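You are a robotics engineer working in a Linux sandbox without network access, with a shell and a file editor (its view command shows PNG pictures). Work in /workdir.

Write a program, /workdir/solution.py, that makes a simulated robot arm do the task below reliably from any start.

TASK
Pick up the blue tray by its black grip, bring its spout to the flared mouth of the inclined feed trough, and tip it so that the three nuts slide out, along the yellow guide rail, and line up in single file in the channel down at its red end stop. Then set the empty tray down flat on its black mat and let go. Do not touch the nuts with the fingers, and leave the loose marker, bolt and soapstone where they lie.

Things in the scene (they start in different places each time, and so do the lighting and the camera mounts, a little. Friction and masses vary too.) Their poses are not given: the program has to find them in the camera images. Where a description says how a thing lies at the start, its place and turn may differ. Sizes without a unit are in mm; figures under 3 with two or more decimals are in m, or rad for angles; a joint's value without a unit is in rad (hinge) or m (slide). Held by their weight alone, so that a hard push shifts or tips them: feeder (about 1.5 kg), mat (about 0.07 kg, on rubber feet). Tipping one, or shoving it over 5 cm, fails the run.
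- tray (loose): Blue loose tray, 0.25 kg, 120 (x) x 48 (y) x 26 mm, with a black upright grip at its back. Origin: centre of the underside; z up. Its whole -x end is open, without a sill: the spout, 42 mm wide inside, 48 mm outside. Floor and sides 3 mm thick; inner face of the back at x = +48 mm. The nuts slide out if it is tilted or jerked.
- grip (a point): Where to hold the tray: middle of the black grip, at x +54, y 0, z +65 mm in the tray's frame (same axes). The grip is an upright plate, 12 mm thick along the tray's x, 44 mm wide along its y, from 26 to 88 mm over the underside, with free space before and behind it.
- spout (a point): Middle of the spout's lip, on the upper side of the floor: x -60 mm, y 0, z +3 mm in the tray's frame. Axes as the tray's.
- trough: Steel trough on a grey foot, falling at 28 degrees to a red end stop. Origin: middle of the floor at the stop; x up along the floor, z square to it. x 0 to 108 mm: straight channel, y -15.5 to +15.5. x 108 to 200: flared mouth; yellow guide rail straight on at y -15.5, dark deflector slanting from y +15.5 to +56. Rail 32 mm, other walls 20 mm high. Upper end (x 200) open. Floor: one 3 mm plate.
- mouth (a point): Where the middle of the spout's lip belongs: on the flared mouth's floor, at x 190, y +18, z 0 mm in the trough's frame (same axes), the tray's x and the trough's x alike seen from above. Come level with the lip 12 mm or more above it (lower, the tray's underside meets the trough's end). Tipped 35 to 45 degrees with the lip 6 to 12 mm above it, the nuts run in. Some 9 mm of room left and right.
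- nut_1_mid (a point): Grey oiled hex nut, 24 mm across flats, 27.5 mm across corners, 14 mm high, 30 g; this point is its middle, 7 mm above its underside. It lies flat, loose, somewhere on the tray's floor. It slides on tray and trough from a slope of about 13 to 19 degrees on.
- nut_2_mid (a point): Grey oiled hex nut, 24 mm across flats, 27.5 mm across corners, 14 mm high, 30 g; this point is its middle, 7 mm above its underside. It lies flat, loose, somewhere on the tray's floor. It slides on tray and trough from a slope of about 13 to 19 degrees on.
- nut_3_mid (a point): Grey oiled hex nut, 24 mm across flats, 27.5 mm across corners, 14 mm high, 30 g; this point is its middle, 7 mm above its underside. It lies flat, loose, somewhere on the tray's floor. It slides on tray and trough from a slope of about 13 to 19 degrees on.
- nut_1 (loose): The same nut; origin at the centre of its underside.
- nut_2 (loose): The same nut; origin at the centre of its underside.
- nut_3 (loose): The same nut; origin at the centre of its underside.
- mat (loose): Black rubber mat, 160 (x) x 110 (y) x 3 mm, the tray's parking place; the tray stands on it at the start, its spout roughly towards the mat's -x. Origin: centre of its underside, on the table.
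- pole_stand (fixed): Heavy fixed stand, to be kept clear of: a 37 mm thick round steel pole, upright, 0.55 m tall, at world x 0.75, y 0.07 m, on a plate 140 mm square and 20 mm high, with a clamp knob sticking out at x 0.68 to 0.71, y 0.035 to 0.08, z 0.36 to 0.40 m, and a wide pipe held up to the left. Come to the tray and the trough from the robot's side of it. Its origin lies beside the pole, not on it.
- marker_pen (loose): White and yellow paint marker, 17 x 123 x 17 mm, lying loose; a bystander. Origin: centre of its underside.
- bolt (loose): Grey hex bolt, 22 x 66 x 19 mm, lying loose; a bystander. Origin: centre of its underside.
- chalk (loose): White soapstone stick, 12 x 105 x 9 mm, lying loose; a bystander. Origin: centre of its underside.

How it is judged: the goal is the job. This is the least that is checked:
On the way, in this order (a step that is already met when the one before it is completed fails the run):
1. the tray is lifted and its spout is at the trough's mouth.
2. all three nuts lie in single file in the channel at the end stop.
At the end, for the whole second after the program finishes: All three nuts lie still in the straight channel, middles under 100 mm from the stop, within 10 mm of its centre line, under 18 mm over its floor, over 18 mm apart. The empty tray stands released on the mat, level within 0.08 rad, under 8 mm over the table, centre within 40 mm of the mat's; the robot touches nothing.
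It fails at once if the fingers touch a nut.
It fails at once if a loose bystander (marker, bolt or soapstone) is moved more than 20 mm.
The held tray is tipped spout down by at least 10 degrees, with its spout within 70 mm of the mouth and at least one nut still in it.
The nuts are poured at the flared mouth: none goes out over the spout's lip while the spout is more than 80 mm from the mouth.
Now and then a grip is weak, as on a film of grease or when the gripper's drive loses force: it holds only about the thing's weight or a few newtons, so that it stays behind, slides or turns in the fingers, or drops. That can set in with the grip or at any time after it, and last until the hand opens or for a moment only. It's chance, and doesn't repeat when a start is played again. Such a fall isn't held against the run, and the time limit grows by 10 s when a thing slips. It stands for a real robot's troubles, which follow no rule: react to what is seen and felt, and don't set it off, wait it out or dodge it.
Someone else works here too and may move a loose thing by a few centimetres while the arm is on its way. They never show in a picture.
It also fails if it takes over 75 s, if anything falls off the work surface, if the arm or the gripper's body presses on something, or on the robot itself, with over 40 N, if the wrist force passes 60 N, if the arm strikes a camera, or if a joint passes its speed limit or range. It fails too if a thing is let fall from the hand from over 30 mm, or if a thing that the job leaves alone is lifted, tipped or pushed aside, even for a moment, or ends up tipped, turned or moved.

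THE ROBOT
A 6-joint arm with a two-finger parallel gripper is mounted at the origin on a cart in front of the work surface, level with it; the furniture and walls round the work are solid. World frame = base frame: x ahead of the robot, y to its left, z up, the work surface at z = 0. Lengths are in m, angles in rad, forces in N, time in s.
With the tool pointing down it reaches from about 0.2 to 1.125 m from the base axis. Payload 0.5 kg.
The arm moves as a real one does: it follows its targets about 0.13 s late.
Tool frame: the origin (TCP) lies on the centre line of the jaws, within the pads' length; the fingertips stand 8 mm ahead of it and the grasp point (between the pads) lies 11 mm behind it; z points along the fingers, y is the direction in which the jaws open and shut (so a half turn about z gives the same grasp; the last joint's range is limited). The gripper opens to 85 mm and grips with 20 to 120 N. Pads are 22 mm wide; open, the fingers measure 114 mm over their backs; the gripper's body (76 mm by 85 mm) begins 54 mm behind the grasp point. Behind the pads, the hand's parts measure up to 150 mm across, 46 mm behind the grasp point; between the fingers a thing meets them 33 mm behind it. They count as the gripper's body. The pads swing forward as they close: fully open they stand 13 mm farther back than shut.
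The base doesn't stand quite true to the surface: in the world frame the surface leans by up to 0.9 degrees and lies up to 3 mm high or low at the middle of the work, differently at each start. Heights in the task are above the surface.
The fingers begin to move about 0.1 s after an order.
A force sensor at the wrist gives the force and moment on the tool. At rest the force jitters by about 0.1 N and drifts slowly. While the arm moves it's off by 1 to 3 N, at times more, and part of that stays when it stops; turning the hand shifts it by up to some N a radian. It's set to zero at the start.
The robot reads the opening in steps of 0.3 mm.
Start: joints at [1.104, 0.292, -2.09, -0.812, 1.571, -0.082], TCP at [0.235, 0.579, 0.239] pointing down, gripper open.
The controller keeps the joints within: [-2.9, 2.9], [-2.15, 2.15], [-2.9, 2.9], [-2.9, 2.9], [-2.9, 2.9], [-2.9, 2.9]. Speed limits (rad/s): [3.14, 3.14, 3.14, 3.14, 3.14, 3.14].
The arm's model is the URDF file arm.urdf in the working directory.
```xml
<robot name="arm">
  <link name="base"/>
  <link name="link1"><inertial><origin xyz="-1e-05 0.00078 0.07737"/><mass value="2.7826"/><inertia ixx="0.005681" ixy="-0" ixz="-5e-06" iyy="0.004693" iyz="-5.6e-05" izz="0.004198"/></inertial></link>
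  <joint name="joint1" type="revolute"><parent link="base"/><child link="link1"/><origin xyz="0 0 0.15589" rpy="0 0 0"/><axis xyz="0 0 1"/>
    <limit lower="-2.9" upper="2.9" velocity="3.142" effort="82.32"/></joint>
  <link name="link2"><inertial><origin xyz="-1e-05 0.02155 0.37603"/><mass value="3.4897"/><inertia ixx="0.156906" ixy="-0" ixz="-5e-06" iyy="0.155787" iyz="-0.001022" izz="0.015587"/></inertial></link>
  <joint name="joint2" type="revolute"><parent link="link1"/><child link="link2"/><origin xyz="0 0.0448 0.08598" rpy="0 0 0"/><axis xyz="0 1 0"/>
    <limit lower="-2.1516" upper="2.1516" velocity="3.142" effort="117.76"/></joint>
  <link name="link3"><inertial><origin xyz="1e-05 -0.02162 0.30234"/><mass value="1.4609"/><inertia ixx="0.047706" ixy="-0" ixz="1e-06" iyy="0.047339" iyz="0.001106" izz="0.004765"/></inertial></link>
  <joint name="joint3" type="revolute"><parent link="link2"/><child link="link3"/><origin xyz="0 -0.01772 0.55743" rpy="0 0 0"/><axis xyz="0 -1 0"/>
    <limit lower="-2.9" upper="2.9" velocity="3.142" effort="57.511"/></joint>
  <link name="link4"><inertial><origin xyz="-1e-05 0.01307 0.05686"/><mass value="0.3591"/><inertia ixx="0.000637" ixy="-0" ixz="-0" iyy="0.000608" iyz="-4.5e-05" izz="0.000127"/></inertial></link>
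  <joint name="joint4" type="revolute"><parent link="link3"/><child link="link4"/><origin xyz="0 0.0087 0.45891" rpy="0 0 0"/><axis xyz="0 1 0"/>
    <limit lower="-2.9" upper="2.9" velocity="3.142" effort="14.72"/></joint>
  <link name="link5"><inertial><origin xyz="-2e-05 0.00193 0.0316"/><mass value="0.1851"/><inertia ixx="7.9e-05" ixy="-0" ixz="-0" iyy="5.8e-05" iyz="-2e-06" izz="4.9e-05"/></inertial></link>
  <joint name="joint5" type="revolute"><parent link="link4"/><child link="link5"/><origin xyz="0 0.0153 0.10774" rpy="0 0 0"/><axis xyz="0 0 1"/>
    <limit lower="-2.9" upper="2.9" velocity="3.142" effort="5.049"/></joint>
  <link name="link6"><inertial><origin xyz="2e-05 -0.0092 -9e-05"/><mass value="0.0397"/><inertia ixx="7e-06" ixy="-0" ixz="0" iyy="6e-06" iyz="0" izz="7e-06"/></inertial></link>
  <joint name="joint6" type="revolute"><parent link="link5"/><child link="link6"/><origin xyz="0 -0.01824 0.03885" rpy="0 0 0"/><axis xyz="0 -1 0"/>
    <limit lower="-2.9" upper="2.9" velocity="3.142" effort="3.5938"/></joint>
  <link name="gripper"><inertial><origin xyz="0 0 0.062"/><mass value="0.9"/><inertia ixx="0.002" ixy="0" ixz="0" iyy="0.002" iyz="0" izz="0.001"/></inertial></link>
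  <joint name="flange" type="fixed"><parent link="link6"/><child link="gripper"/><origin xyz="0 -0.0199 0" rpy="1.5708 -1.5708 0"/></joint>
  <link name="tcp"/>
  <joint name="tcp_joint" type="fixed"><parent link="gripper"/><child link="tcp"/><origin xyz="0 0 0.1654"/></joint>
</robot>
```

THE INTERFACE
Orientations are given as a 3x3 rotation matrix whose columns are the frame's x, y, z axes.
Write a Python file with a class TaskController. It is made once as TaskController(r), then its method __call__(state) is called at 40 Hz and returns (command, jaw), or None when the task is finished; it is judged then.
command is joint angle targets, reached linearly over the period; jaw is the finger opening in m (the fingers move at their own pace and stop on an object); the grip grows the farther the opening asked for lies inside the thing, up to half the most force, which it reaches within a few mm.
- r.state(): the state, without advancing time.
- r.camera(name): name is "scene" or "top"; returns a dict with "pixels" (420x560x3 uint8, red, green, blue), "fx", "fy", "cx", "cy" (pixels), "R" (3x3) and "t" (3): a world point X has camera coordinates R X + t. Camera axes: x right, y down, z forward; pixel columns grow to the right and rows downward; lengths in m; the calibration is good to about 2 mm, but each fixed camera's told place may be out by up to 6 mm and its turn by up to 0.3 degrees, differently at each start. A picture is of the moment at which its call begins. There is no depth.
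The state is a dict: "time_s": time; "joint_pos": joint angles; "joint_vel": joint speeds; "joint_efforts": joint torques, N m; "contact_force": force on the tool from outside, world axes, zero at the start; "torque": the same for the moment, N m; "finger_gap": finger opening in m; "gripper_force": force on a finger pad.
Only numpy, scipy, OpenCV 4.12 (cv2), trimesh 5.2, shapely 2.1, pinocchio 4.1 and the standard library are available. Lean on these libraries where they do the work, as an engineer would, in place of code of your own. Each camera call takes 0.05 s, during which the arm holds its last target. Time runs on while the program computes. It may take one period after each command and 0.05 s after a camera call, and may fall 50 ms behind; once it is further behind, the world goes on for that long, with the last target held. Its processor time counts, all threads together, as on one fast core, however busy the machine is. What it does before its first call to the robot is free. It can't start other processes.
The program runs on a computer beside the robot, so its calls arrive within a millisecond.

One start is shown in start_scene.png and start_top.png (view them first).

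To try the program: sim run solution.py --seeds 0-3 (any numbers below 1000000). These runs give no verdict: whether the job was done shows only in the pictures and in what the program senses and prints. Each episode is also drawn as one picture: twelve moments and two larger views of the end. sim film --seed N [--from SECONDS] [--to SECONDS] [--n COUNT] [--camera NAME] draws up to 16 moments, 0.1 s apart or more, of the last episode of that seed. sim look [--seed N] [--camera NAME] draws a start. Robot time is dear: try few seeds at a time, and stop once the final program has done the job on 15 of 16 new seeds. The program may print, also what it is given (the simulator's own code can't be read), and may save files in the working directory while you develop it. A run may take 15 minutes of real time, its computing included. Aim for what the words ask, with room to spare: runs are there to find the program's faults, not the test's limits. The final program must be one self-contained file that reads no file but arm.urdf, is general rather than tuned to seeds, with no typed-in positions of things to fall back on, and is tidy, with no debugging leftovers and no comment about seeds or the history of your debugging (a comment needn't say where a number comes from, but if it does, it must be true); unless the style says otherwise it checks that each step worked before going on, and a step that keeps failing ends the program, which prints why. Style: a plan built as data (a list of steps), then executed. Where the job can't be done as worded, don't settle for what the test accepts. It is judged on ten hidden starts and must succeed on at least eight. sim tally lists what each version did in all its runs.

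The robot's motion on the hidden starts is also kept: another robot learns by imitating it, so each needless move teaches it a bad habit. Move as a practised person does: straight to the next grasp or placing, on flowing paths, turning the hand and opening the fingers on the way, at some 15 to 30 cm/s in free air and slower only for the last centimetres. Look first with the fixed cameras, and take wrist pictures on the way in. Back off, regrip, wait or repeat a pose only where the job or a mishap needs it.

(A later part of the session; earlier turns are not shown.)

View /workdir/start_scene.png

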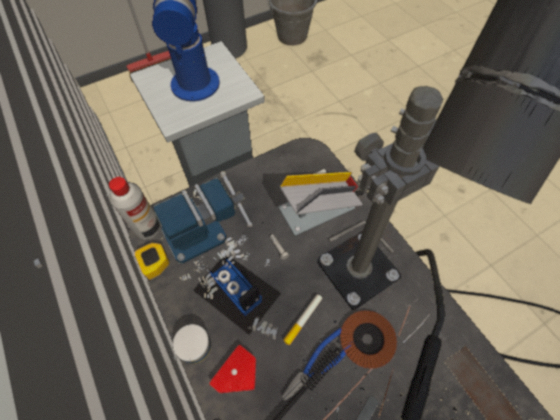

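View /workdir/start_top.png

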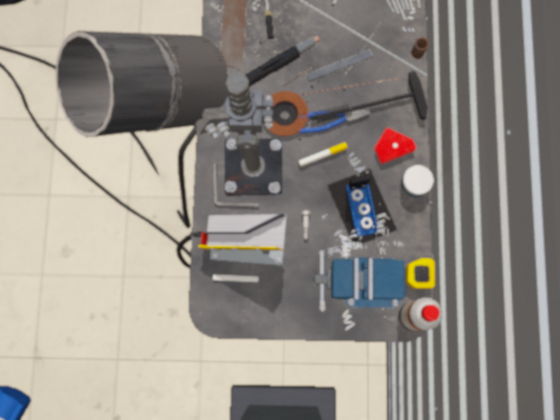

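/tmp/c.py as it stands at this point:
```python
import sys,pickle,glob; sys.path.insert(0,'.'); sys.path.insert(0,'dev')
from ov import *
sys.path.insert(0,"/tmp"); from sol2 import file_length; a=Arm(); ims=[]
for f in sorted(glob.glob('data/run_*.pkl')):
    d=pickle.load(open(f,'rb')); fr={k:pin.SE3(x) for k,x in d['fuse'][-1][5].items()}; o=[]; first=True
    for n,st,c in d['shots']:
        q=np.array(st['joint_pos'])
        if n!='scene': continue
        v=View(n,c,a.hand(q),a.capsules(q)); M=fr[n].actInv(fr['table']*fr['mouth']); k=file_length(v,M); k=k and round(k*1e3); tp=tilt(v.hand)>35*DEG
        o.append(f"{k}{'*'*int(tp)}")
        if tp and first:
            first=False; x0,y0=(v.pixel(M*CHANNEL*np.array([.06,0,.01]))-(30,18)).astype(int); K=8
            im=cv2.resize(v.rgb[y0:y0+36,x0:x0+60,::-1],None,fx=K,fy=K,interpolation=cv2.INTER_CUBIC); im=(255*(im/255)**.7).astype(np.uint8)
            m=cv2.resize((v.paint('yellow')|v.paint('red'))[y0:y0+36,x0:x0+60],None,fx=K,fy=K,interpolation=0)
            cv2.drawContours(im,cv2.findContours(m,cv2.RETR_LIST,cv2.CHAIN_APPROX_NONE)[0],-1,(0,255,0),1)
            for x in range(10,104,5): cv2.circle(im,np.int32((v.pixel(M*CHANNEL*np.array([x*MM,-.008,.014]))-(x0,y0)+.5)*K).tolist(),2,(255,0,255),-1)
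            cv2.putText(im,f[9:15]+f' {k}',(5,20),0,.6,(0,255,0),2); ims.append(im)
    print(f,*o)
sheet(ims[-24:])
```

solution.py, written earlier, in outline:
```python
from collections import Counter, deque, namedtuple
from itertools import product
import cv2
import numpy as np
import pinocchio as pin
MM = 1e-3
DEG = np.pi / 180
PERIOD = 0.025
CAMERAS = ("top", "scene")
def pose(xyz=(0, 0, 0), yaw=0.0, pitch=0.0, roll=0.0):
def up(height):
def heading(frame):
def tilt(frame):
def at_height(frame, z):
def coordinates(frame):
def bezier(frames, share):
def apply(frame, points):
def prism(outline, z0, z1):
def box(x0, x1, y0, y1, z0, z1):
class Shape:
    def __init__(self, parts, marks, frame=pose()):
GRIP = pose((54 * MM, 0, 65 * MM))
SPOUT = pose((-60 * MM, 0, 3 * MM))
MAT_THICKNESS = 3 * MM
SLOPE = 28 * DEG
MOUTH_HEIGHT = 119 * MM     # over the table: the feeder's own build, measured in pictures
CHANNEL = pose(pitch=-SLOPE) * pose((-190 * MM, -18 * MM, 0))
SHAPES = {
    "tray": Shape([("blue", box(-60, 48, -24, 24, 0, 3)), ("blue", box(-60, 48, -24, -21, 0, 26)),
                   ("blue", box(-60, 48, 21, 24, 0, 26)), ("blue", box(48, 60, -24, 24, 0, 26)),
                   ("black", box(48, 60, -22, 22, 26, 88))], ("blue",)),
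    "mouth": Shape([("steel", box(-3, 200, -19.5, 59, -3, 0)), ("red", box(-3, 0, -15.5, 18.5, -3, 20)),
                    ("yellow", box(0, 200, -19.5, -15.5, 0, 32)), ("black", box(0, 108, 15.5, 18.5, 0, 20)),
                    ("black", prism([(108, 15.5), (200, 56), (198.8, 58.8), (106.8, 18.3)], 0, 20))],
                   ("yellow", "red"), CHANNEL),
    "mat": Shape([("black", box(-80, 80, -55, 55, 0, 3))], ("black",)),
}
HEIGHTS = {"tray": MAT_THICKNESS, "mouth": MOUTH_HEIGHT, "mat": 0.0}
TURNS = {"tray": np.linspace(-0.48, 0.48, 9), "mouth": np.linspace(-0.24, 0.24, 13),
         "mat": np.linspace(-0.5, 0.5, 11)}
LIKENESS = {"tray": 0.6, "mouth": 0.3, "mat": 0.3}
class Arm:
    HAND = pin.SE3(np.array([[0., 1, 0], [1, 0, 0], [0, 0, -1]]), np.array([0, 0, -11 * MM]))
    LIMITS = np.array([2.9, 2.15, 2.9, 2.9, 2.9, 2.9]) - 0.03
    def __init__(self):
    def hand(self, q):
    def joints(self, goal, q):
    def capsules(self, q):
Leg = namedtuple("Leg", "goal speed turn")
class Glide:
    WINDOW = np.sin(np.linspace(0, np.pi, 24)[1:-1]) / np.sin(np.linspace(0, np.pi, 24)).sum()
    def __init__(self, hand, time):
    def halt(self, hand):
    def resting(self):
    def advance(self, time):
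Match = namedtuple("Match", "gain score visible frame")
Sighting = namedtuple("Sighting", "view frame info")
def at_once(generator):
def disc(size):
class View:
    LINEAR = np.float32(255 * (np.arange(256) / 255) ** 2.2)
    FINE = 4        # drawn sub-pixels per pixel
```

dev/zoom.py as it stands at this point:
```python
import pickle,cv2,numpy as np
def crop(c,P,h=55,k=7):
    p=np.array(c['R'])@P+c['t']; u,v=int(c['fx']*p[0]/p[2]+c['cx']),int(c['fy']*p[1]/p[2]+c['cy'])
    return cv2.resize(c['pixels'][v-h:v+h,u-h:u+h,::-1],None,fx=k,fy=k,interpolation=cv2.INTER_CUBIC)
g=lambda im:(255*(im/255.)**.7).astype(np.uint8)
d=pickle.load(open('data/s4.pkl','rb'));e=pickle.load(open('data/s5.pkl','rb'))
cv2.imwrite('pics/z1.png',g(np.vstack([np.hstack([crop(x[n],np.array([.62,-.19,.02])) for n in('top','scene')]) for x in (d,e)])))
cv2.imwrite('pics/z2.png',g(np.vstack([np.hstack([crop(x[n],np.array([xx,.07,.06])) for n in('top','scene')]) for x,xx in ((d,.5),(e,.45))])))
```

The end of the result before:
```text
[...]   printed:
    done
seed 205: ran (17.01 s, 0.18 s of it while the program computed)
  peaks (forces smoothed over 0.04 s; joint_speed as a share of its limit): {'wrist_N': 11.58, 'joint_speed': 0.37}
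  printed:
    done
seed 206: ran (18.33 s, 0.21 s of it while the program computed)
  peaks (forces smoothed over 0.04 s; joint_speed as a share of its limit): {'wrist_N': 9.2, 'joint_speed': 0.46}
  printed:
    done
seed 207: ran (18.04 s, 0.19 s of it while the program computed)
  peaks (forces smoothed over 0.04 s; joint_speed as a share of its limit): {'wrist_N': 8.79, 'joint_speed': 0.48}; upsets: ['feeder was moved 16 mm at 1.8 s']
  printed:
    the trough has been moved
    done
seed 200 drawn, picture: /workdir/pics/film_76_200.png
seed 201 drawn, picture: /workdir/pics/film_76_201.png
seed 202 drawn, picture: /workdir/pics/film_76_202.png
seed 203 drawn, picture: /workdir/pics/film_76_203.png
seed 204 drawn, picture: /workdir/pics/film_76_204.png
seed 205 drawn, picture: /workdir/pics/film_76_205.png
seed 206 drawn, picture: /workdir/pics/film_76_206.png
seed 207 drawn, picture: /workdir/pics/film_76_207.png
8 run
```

```bash
cd /workdir; sim run solution.py --seeds 208-215 | grep -v drawn; python3 - <<'E'
import cv2,glob,numpy as np
for tag,seeds in (('a',range(200,208)),('b',range(208,216))):
    ims=[]
    for s in seeds:
        im=cv2.imread(glob.glob(f'pics/film_*_{s}.png')[0])
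        a=im[675+130:675+350,170:450]; b=im[675+110:675+330,760:1040]
        x=cv2.resize(np.hstack([a,b]),None,fx=1.8,fy=1.8,interpolation=cv2.INTER_CUBIC); x=(255*(x/255)**.8).astype(np.uint8); cv2.putText(x,str(s),(5,25),0,.8,(0,255,0),2); ims.append(x)
    cv2.imwrite(f'pics/{tag}.png',np.vstack([np.hstack(ims[k:k+2]) for k in range(0,8,2)]))
E
```

View /workdir/pics/a.png

View /workdir/pics/b.png

```text
seed 208: ran (16.62 s, 0.19 s of it while the program computed)
  peaks (forces smoothed over 0.04 s; joint_speed as a share of its limit): {'wrist_N': 11.53, 'joint_speed': 0.4}
  printed:
    done
seed 209: ran (21.14 s, 0.19 s of it while the program computed)
  peaks (forces smoothed over 0.04 s; joint_speed as a share of its limit): {'wrist_N': 10.21, 'joint_speed': 0.39}
  printed:
    6.1 s, carry: the grip has weakened
    done
seed 210: ran (16.6 s, 0.2 s of it while the program computed)
  peaks (forces smoothed over 0.04 s; joint_speed as a share of its limit): {'wrist_N': 11.42, 'joint_speed': 0.38}
  printed:
    done
seed 211: ran (17.44 s, 0.22 s of it while the program computed)
  peaks (forces smoothed over 0.04 s; joint_speed as a share of its limit): {'wrist_N': 9.25, 'joint_speed': 0.43}
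  printed:
    done
seed 212: ran (17.44 s, 0.19 s of it while the program computed)
  peaks (forces smoothed over 0.04 s; joint_speed as a share of its limit): {'wrist_N': 8.55, 'joint_speed': 0.45}
  printed:
    done
seed 213: ran (16.55 s, 0.23 s of it while the program computed)
  peaks (forces smoothed over 0.04 s; joint_speed as a share of its limit): {'wrist_N': 16.21, 'joint_speed': 0.34}
  printed:
    done
seed 214: ran (16.46 s, 0.21 s of it while the program computed)
  peaks (forces smoothed over 0.04 s; joint_speed as a share of its limit): {'wrist_N': 11.73, 'joint_speed': 0.26}; upsets: ['feeder was moved 24 mm at 2.2 s']
  printed:
    the trough has been moved
    done
seed 215: ran (17.44 s, 0.22 s of it while the program computed)
  peaks (forces smoothed over 0.04 s; joint_speed as a share of its limit): {'wrist_N': 8.74, 'joint_speed': 0.42}; upsets: ['feeder was moved 25 mm at 2.1 s']
  printed:
    the trough has been moved
    done
8 run
```

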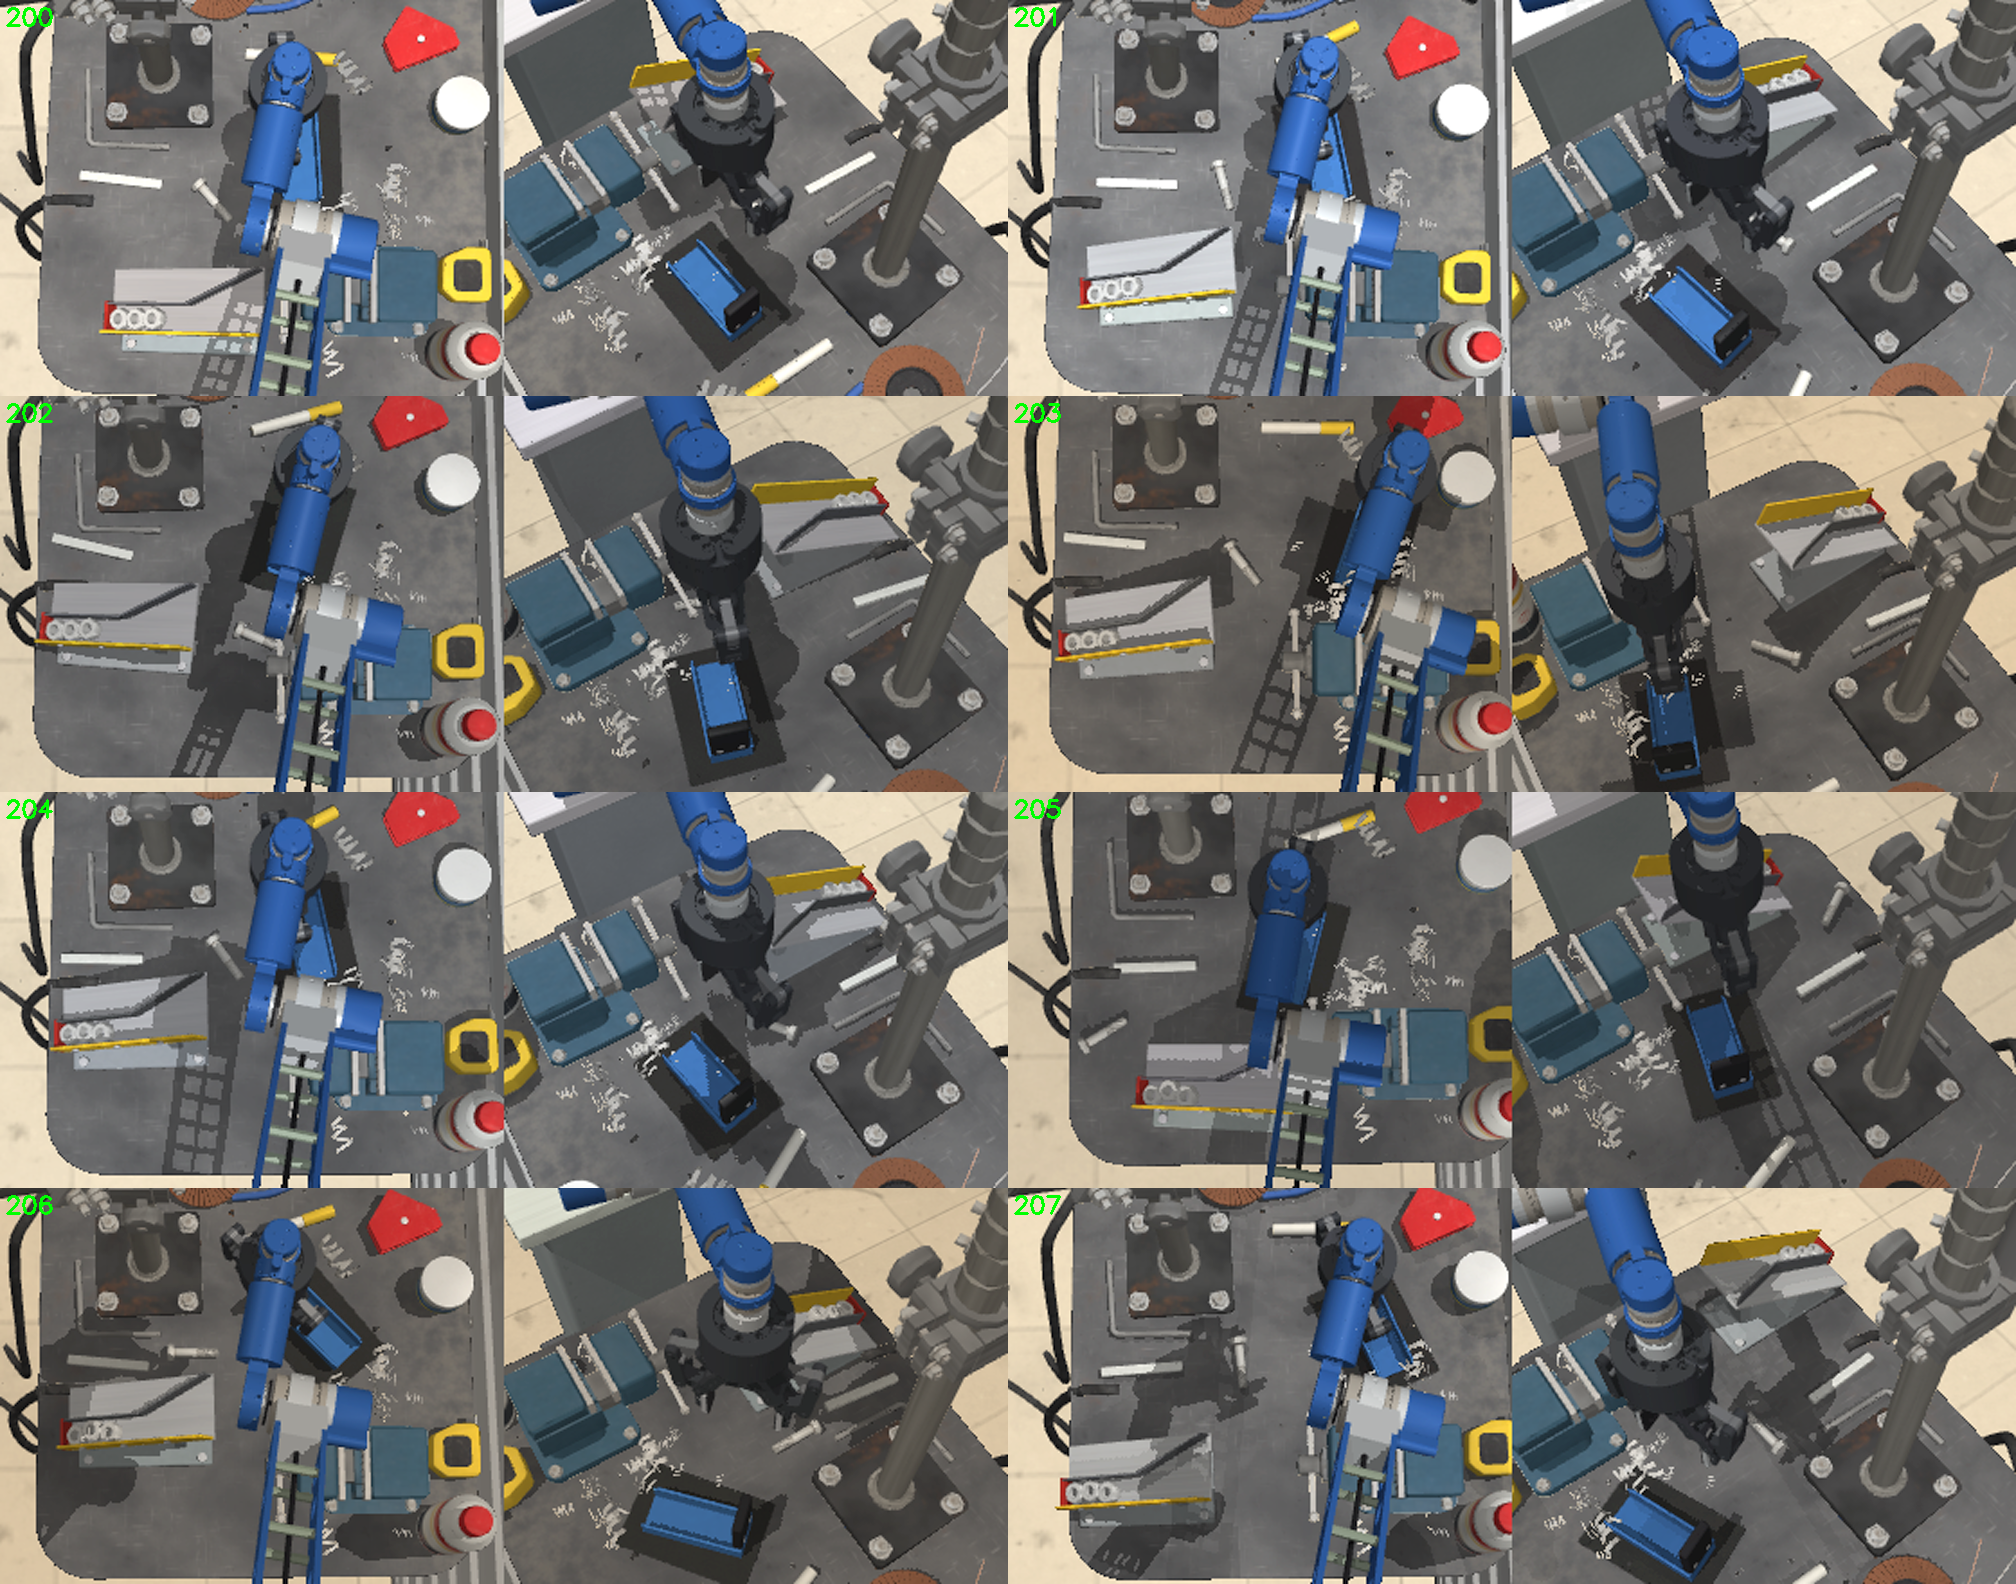

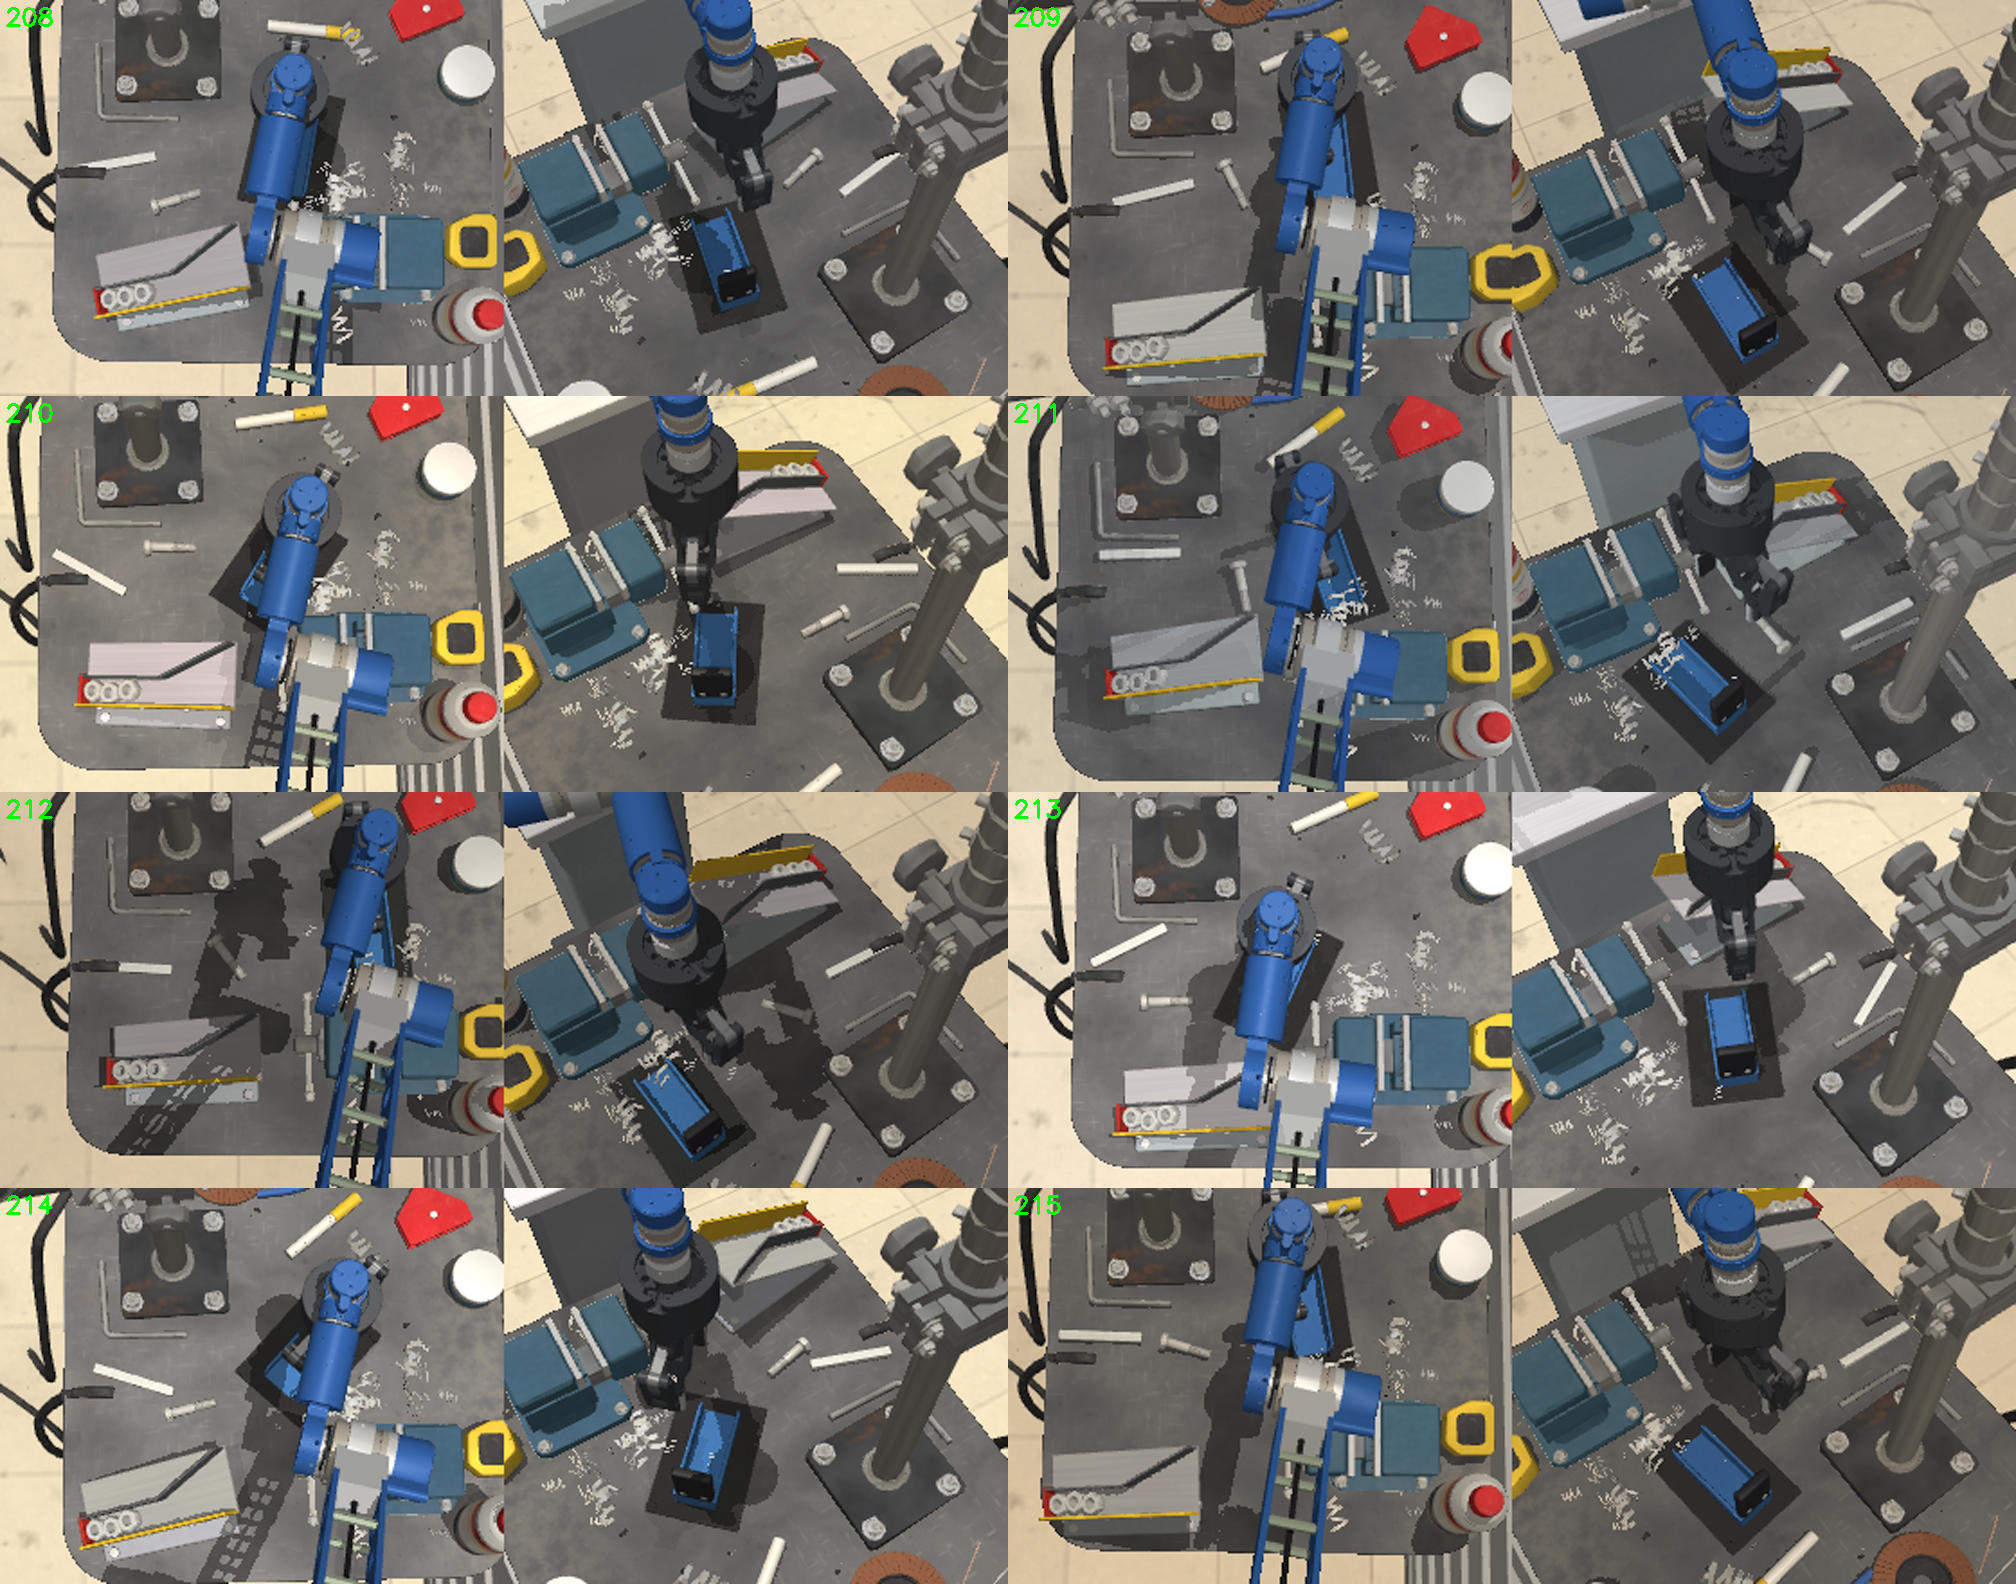

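```bash
cd /workdir; python3 - <<'E'
import cv2,glob,numpy as np,pickle,sys
ims=[]
for s in range(200,216):
    im=cv2.imread(glob.glob(f'pics/film_*_{s}.png')[0]); a=im[0:225,0:300]; b=im[450:675,900:1200]
    g=lambda x:cv2.cvtColor(x,cv2.COLOR_BGR2GRAY)[60:200,90:240]
    x=cv2.resize(np.dstack([g(a),g(b),g(a)]),None,fx=3.2,fy=3.2,interpolation=cv2.INTER_CUBIC); cv2.putText(x,str(s),(5,25),0,.8,(0,255,255),2); ims.append(x)
cv2.imwrite('pics/a.png',np.vstack([np.hstack(ims[k:k+4]) for k in range(0,16,4)]))
sys.path.insert(0,'.'); import solution as S
d=pickle.load(open('data/s4.pkl','rb'))
class R:
    st=dict(d['state'])
    def state(s): return s.st
    def camera(s,n): return d[n]
r=R(); c=S.TaskController(r); list(c.survey()); true=c.world.where('tray')
q=c.command
for k in np.linspace(0,1,60): q=c.arm.joints(S.bezier([c.start,c.by_grip(.1)],k),q)
r.st=c.state=dict(r.st,joint_pos=q); c.command=q; c.glide.halt(c.hand())
for off in (0.02,0.15):
    c.world.drop(true*S.pose((0,off,0)),S.World.STANDING)
    def job():
        yield from c.stand_back(); yield from c.refind()
    c.job=job()
    while (o:=c(r.st)) is not None: r.st=dict(r.st,joint_pos=o[0],time_s=r.st['time_s']+.025)
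    print(off,(S.pin.log6(true.actInv(c.world.where('tray'))).vector*[1e3,1e3,1e3,57,57,57]).round(1),c.poured)
E
grep -niE "seed|debug|open\(" solution.py; sim tally | tail -15
```

View /workdir/pics/a.png

```text
0.02 [ 0.4 -0.1  0.1  0.   0.   0.2] False
0.15 [0.1 0.4 5.6 1.2 4.6 0.3] False
967:    def reopen(self):
version 1, dev/cap.py: 12 runs, on seeds 0-11; peak wrist force 0 N, highest fall 0 mm, largest shift of a thing to be left alone 0 mm
version 2, dev/logged.py: 1 runs, on seeds 0; peak wrist force 4 N, highest fall 11 mm, largest shift of a thing to be left alone 0 mm
version 3, dev/logged.py: 5 runs, on seeds 1-5; peak wrist force 10 N, highest fall 13 mm, largest shift of a thing to be left alone 0 mm
version 4, dev/logged.py: 6 runs, on seeds 3-4,6-9; peak wrist force 10 N, highest fall 15 mm, largest shift of a thing to be left alone 0 mm
version 5, dev/injected.py: 6 runs, on seeds 0-2,5-7; peak wrist force 12 N, highest fall 146 mm, largest shift of a thing to be left alone 39 mm
version 6, dev/injected.py: 6 runs, on seeds 0-2,5-7; peak wrist force 10 N, highest fall 15 mm, largest shift of a thing to be left alone 0 mm
version 7, dev/logged.py: 8 runs, on seeds 10-17; peak wrist force 9 N, highest fall 16 mm, largest shift of a thing to be left alone 0 mm
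version 8, dev/cap.py: 24 runs, on seeds 100-123; peak wrist force 0 N, highest fall 0 mm, largest shift of a thing to be left alone 0 mm
version 9, solution.py as it stands: 16 runs, on seeds 200-215; peak wrist force 16 N, highest fall 16 mm, largest shift of a thing to be left alone 0 mm
```

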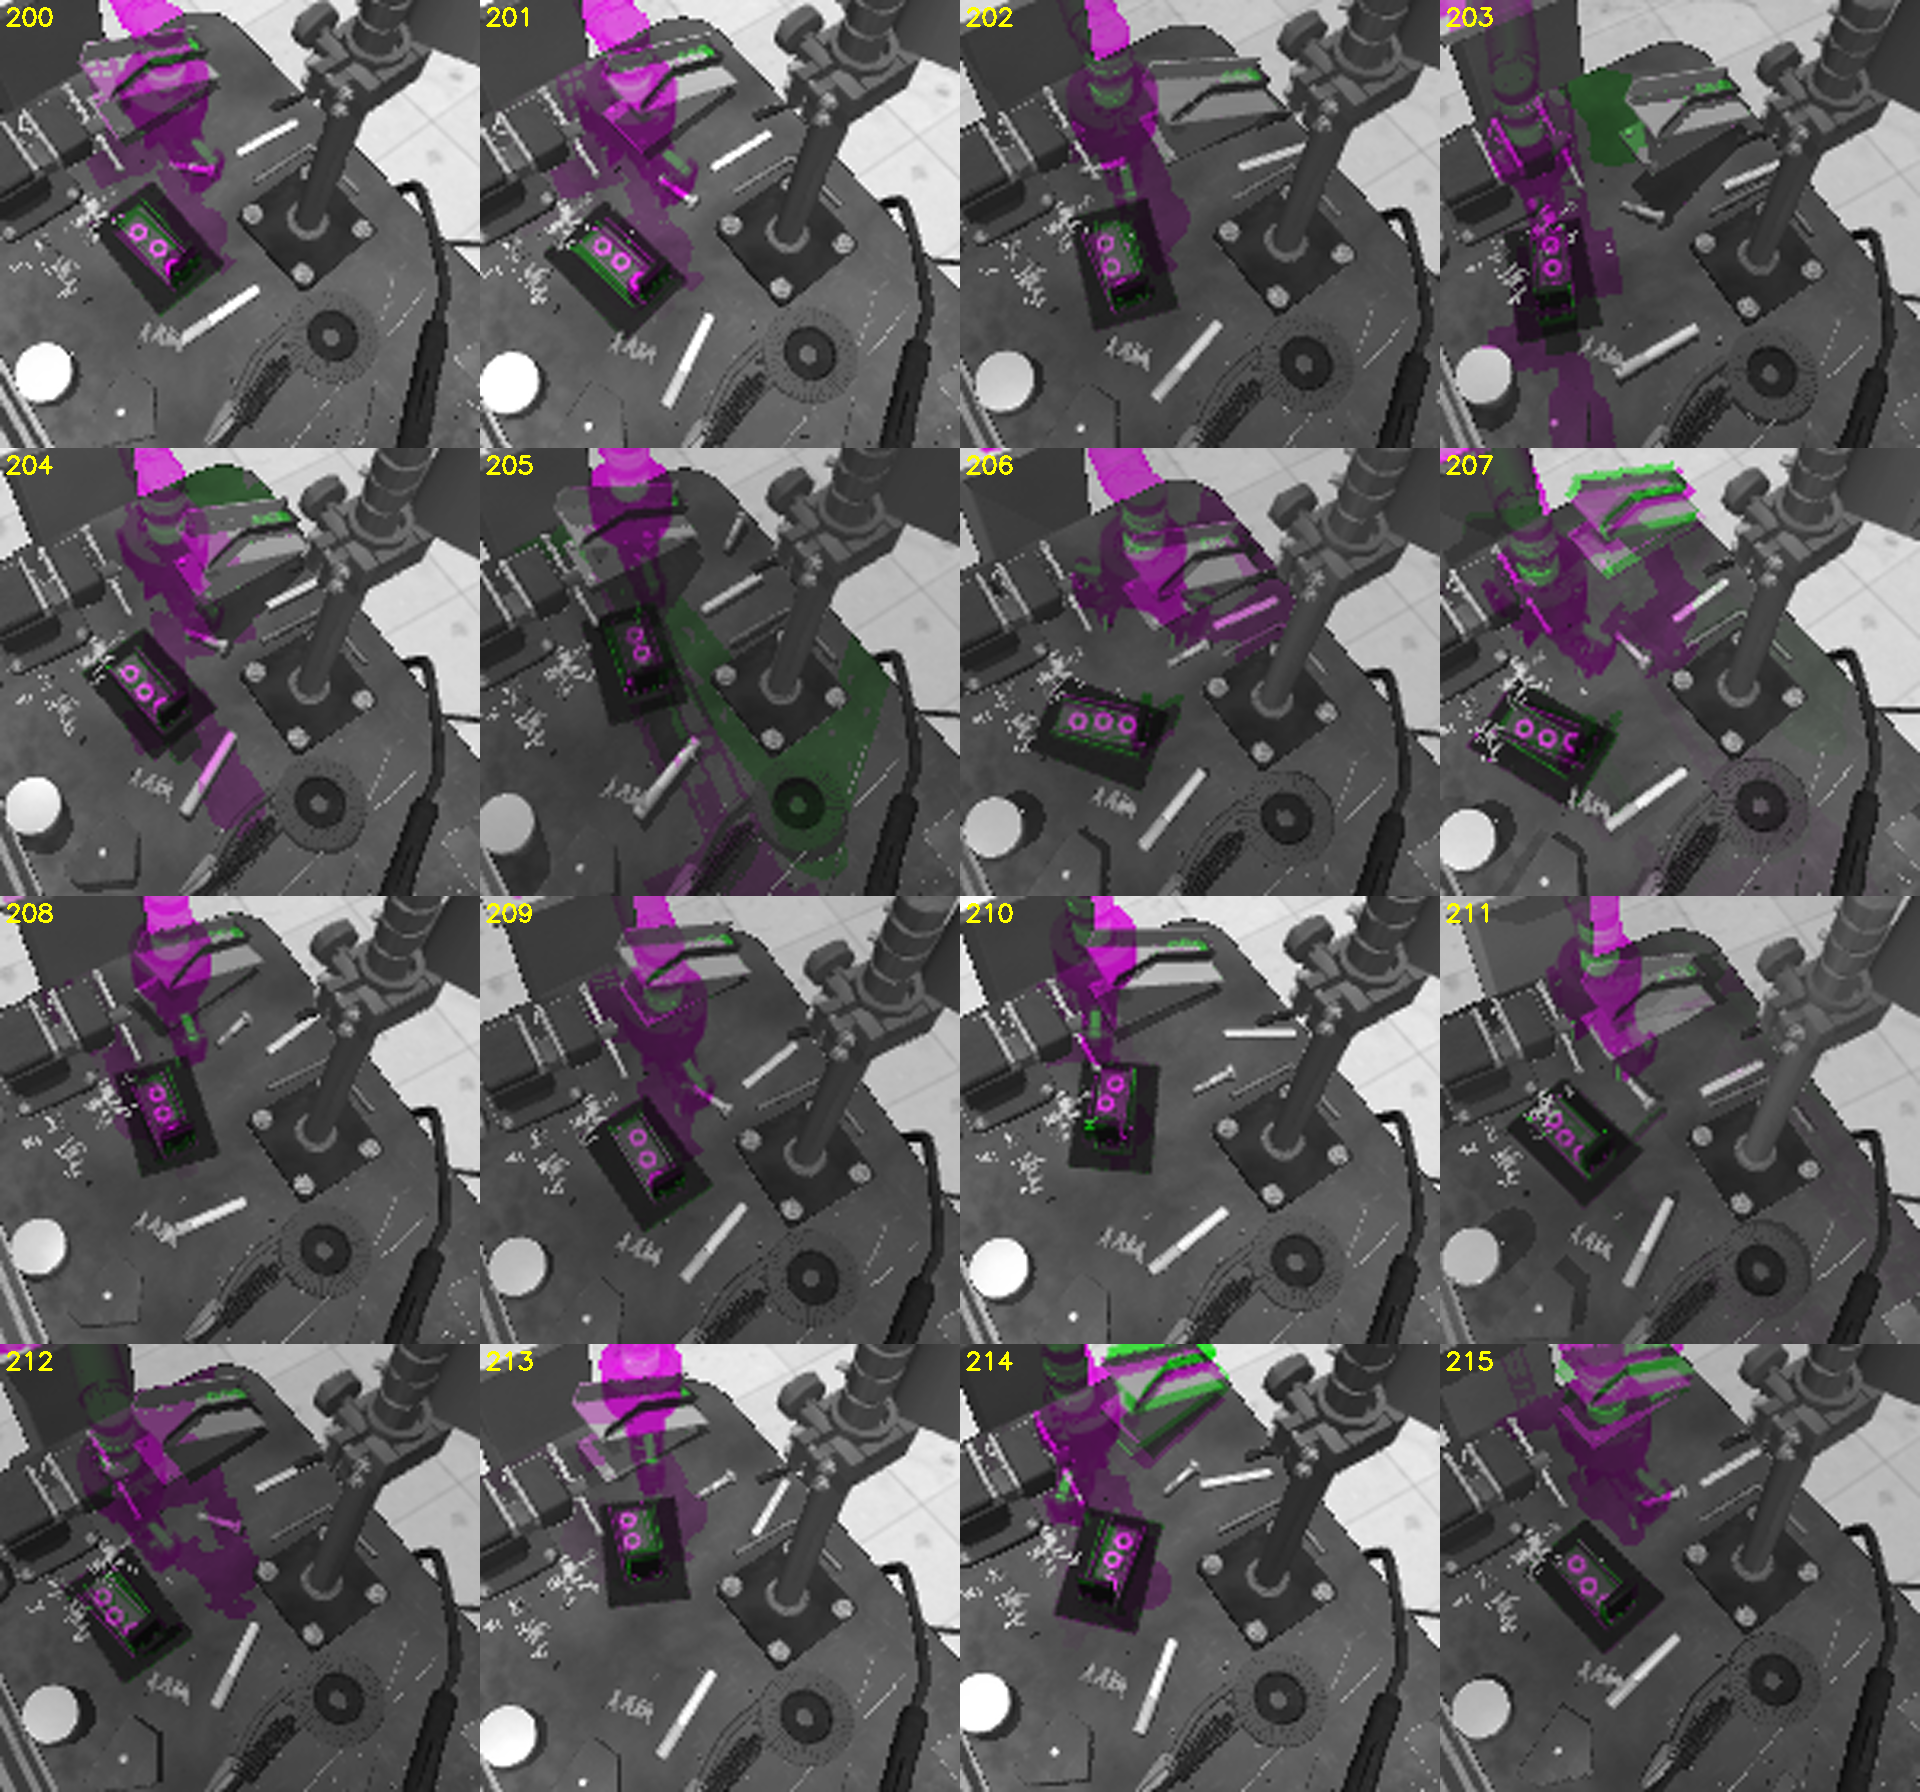

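```bash
cd /workdir && ls -l solution.py && python -c "import ast;ast.parse(open('solution.py').read());print('parses')" && grep -n -i -E "seed|debug|imwrite|open\(" solution.py; sim tally
```

```text
-rw-r--r-- 1 agent agent 46903 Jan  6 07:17 solution.py
parses
967:    def reopen(self):
version 1, dev/cap.py: 12 runs, on seeds 0-11; peak wrist force 0 N, highest fall 0 mm, largest shift of a thing to be left alone 0 mm
version 2, dev/logged.py: 1 runs, on seeds 0; peak wrist force 4 N, highest fall 11 mm, largest shift of a thing to be left alone 0 mm
version 3, dev/logged.py: 5 runs, on seeds 1-5; peak wrist force 10 N, highest fall 13 mm, largest shift of a thing to be left alone 0 mm
version 4, dev/logged.py: 6 runs, on seeds 3-4,6-9; peak wrist force 10 N, highest fall 15 mm, largest shift of a thing to be left alone 0 mm
version 5, dev/injected.py: 6 runs, on seeds 0-2,5-7; peak wrist force 12 N, highest fall 146 mm, largest shift of a thing to be left alone 39 mm
version 6, dev/injected.py: 6 runs, on seeds 0-2,5-7; peak wrist force 10 N, highest fall 15 mm, largest shift of a thing to be left alone 0 mm
version 7, dev/logged.py: 8 runs, on seeds 10-17; peak wrist force 9 N, highest fall 16 mm, largest shift of a thing to be left alone 0 mm
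version 8, dev/cap.py: 24 runs, on seeds 100-123; peak wrist force 0 N, highest fall 0 mm, largest shift of a thing to be left alone 0 mm
version 9, solution.py as it stands: 16 runs, on seeds 200-215; peak wrist force 16 N, highest fall 16 mm, largest shift of a thing to be left alone 0 mm
```

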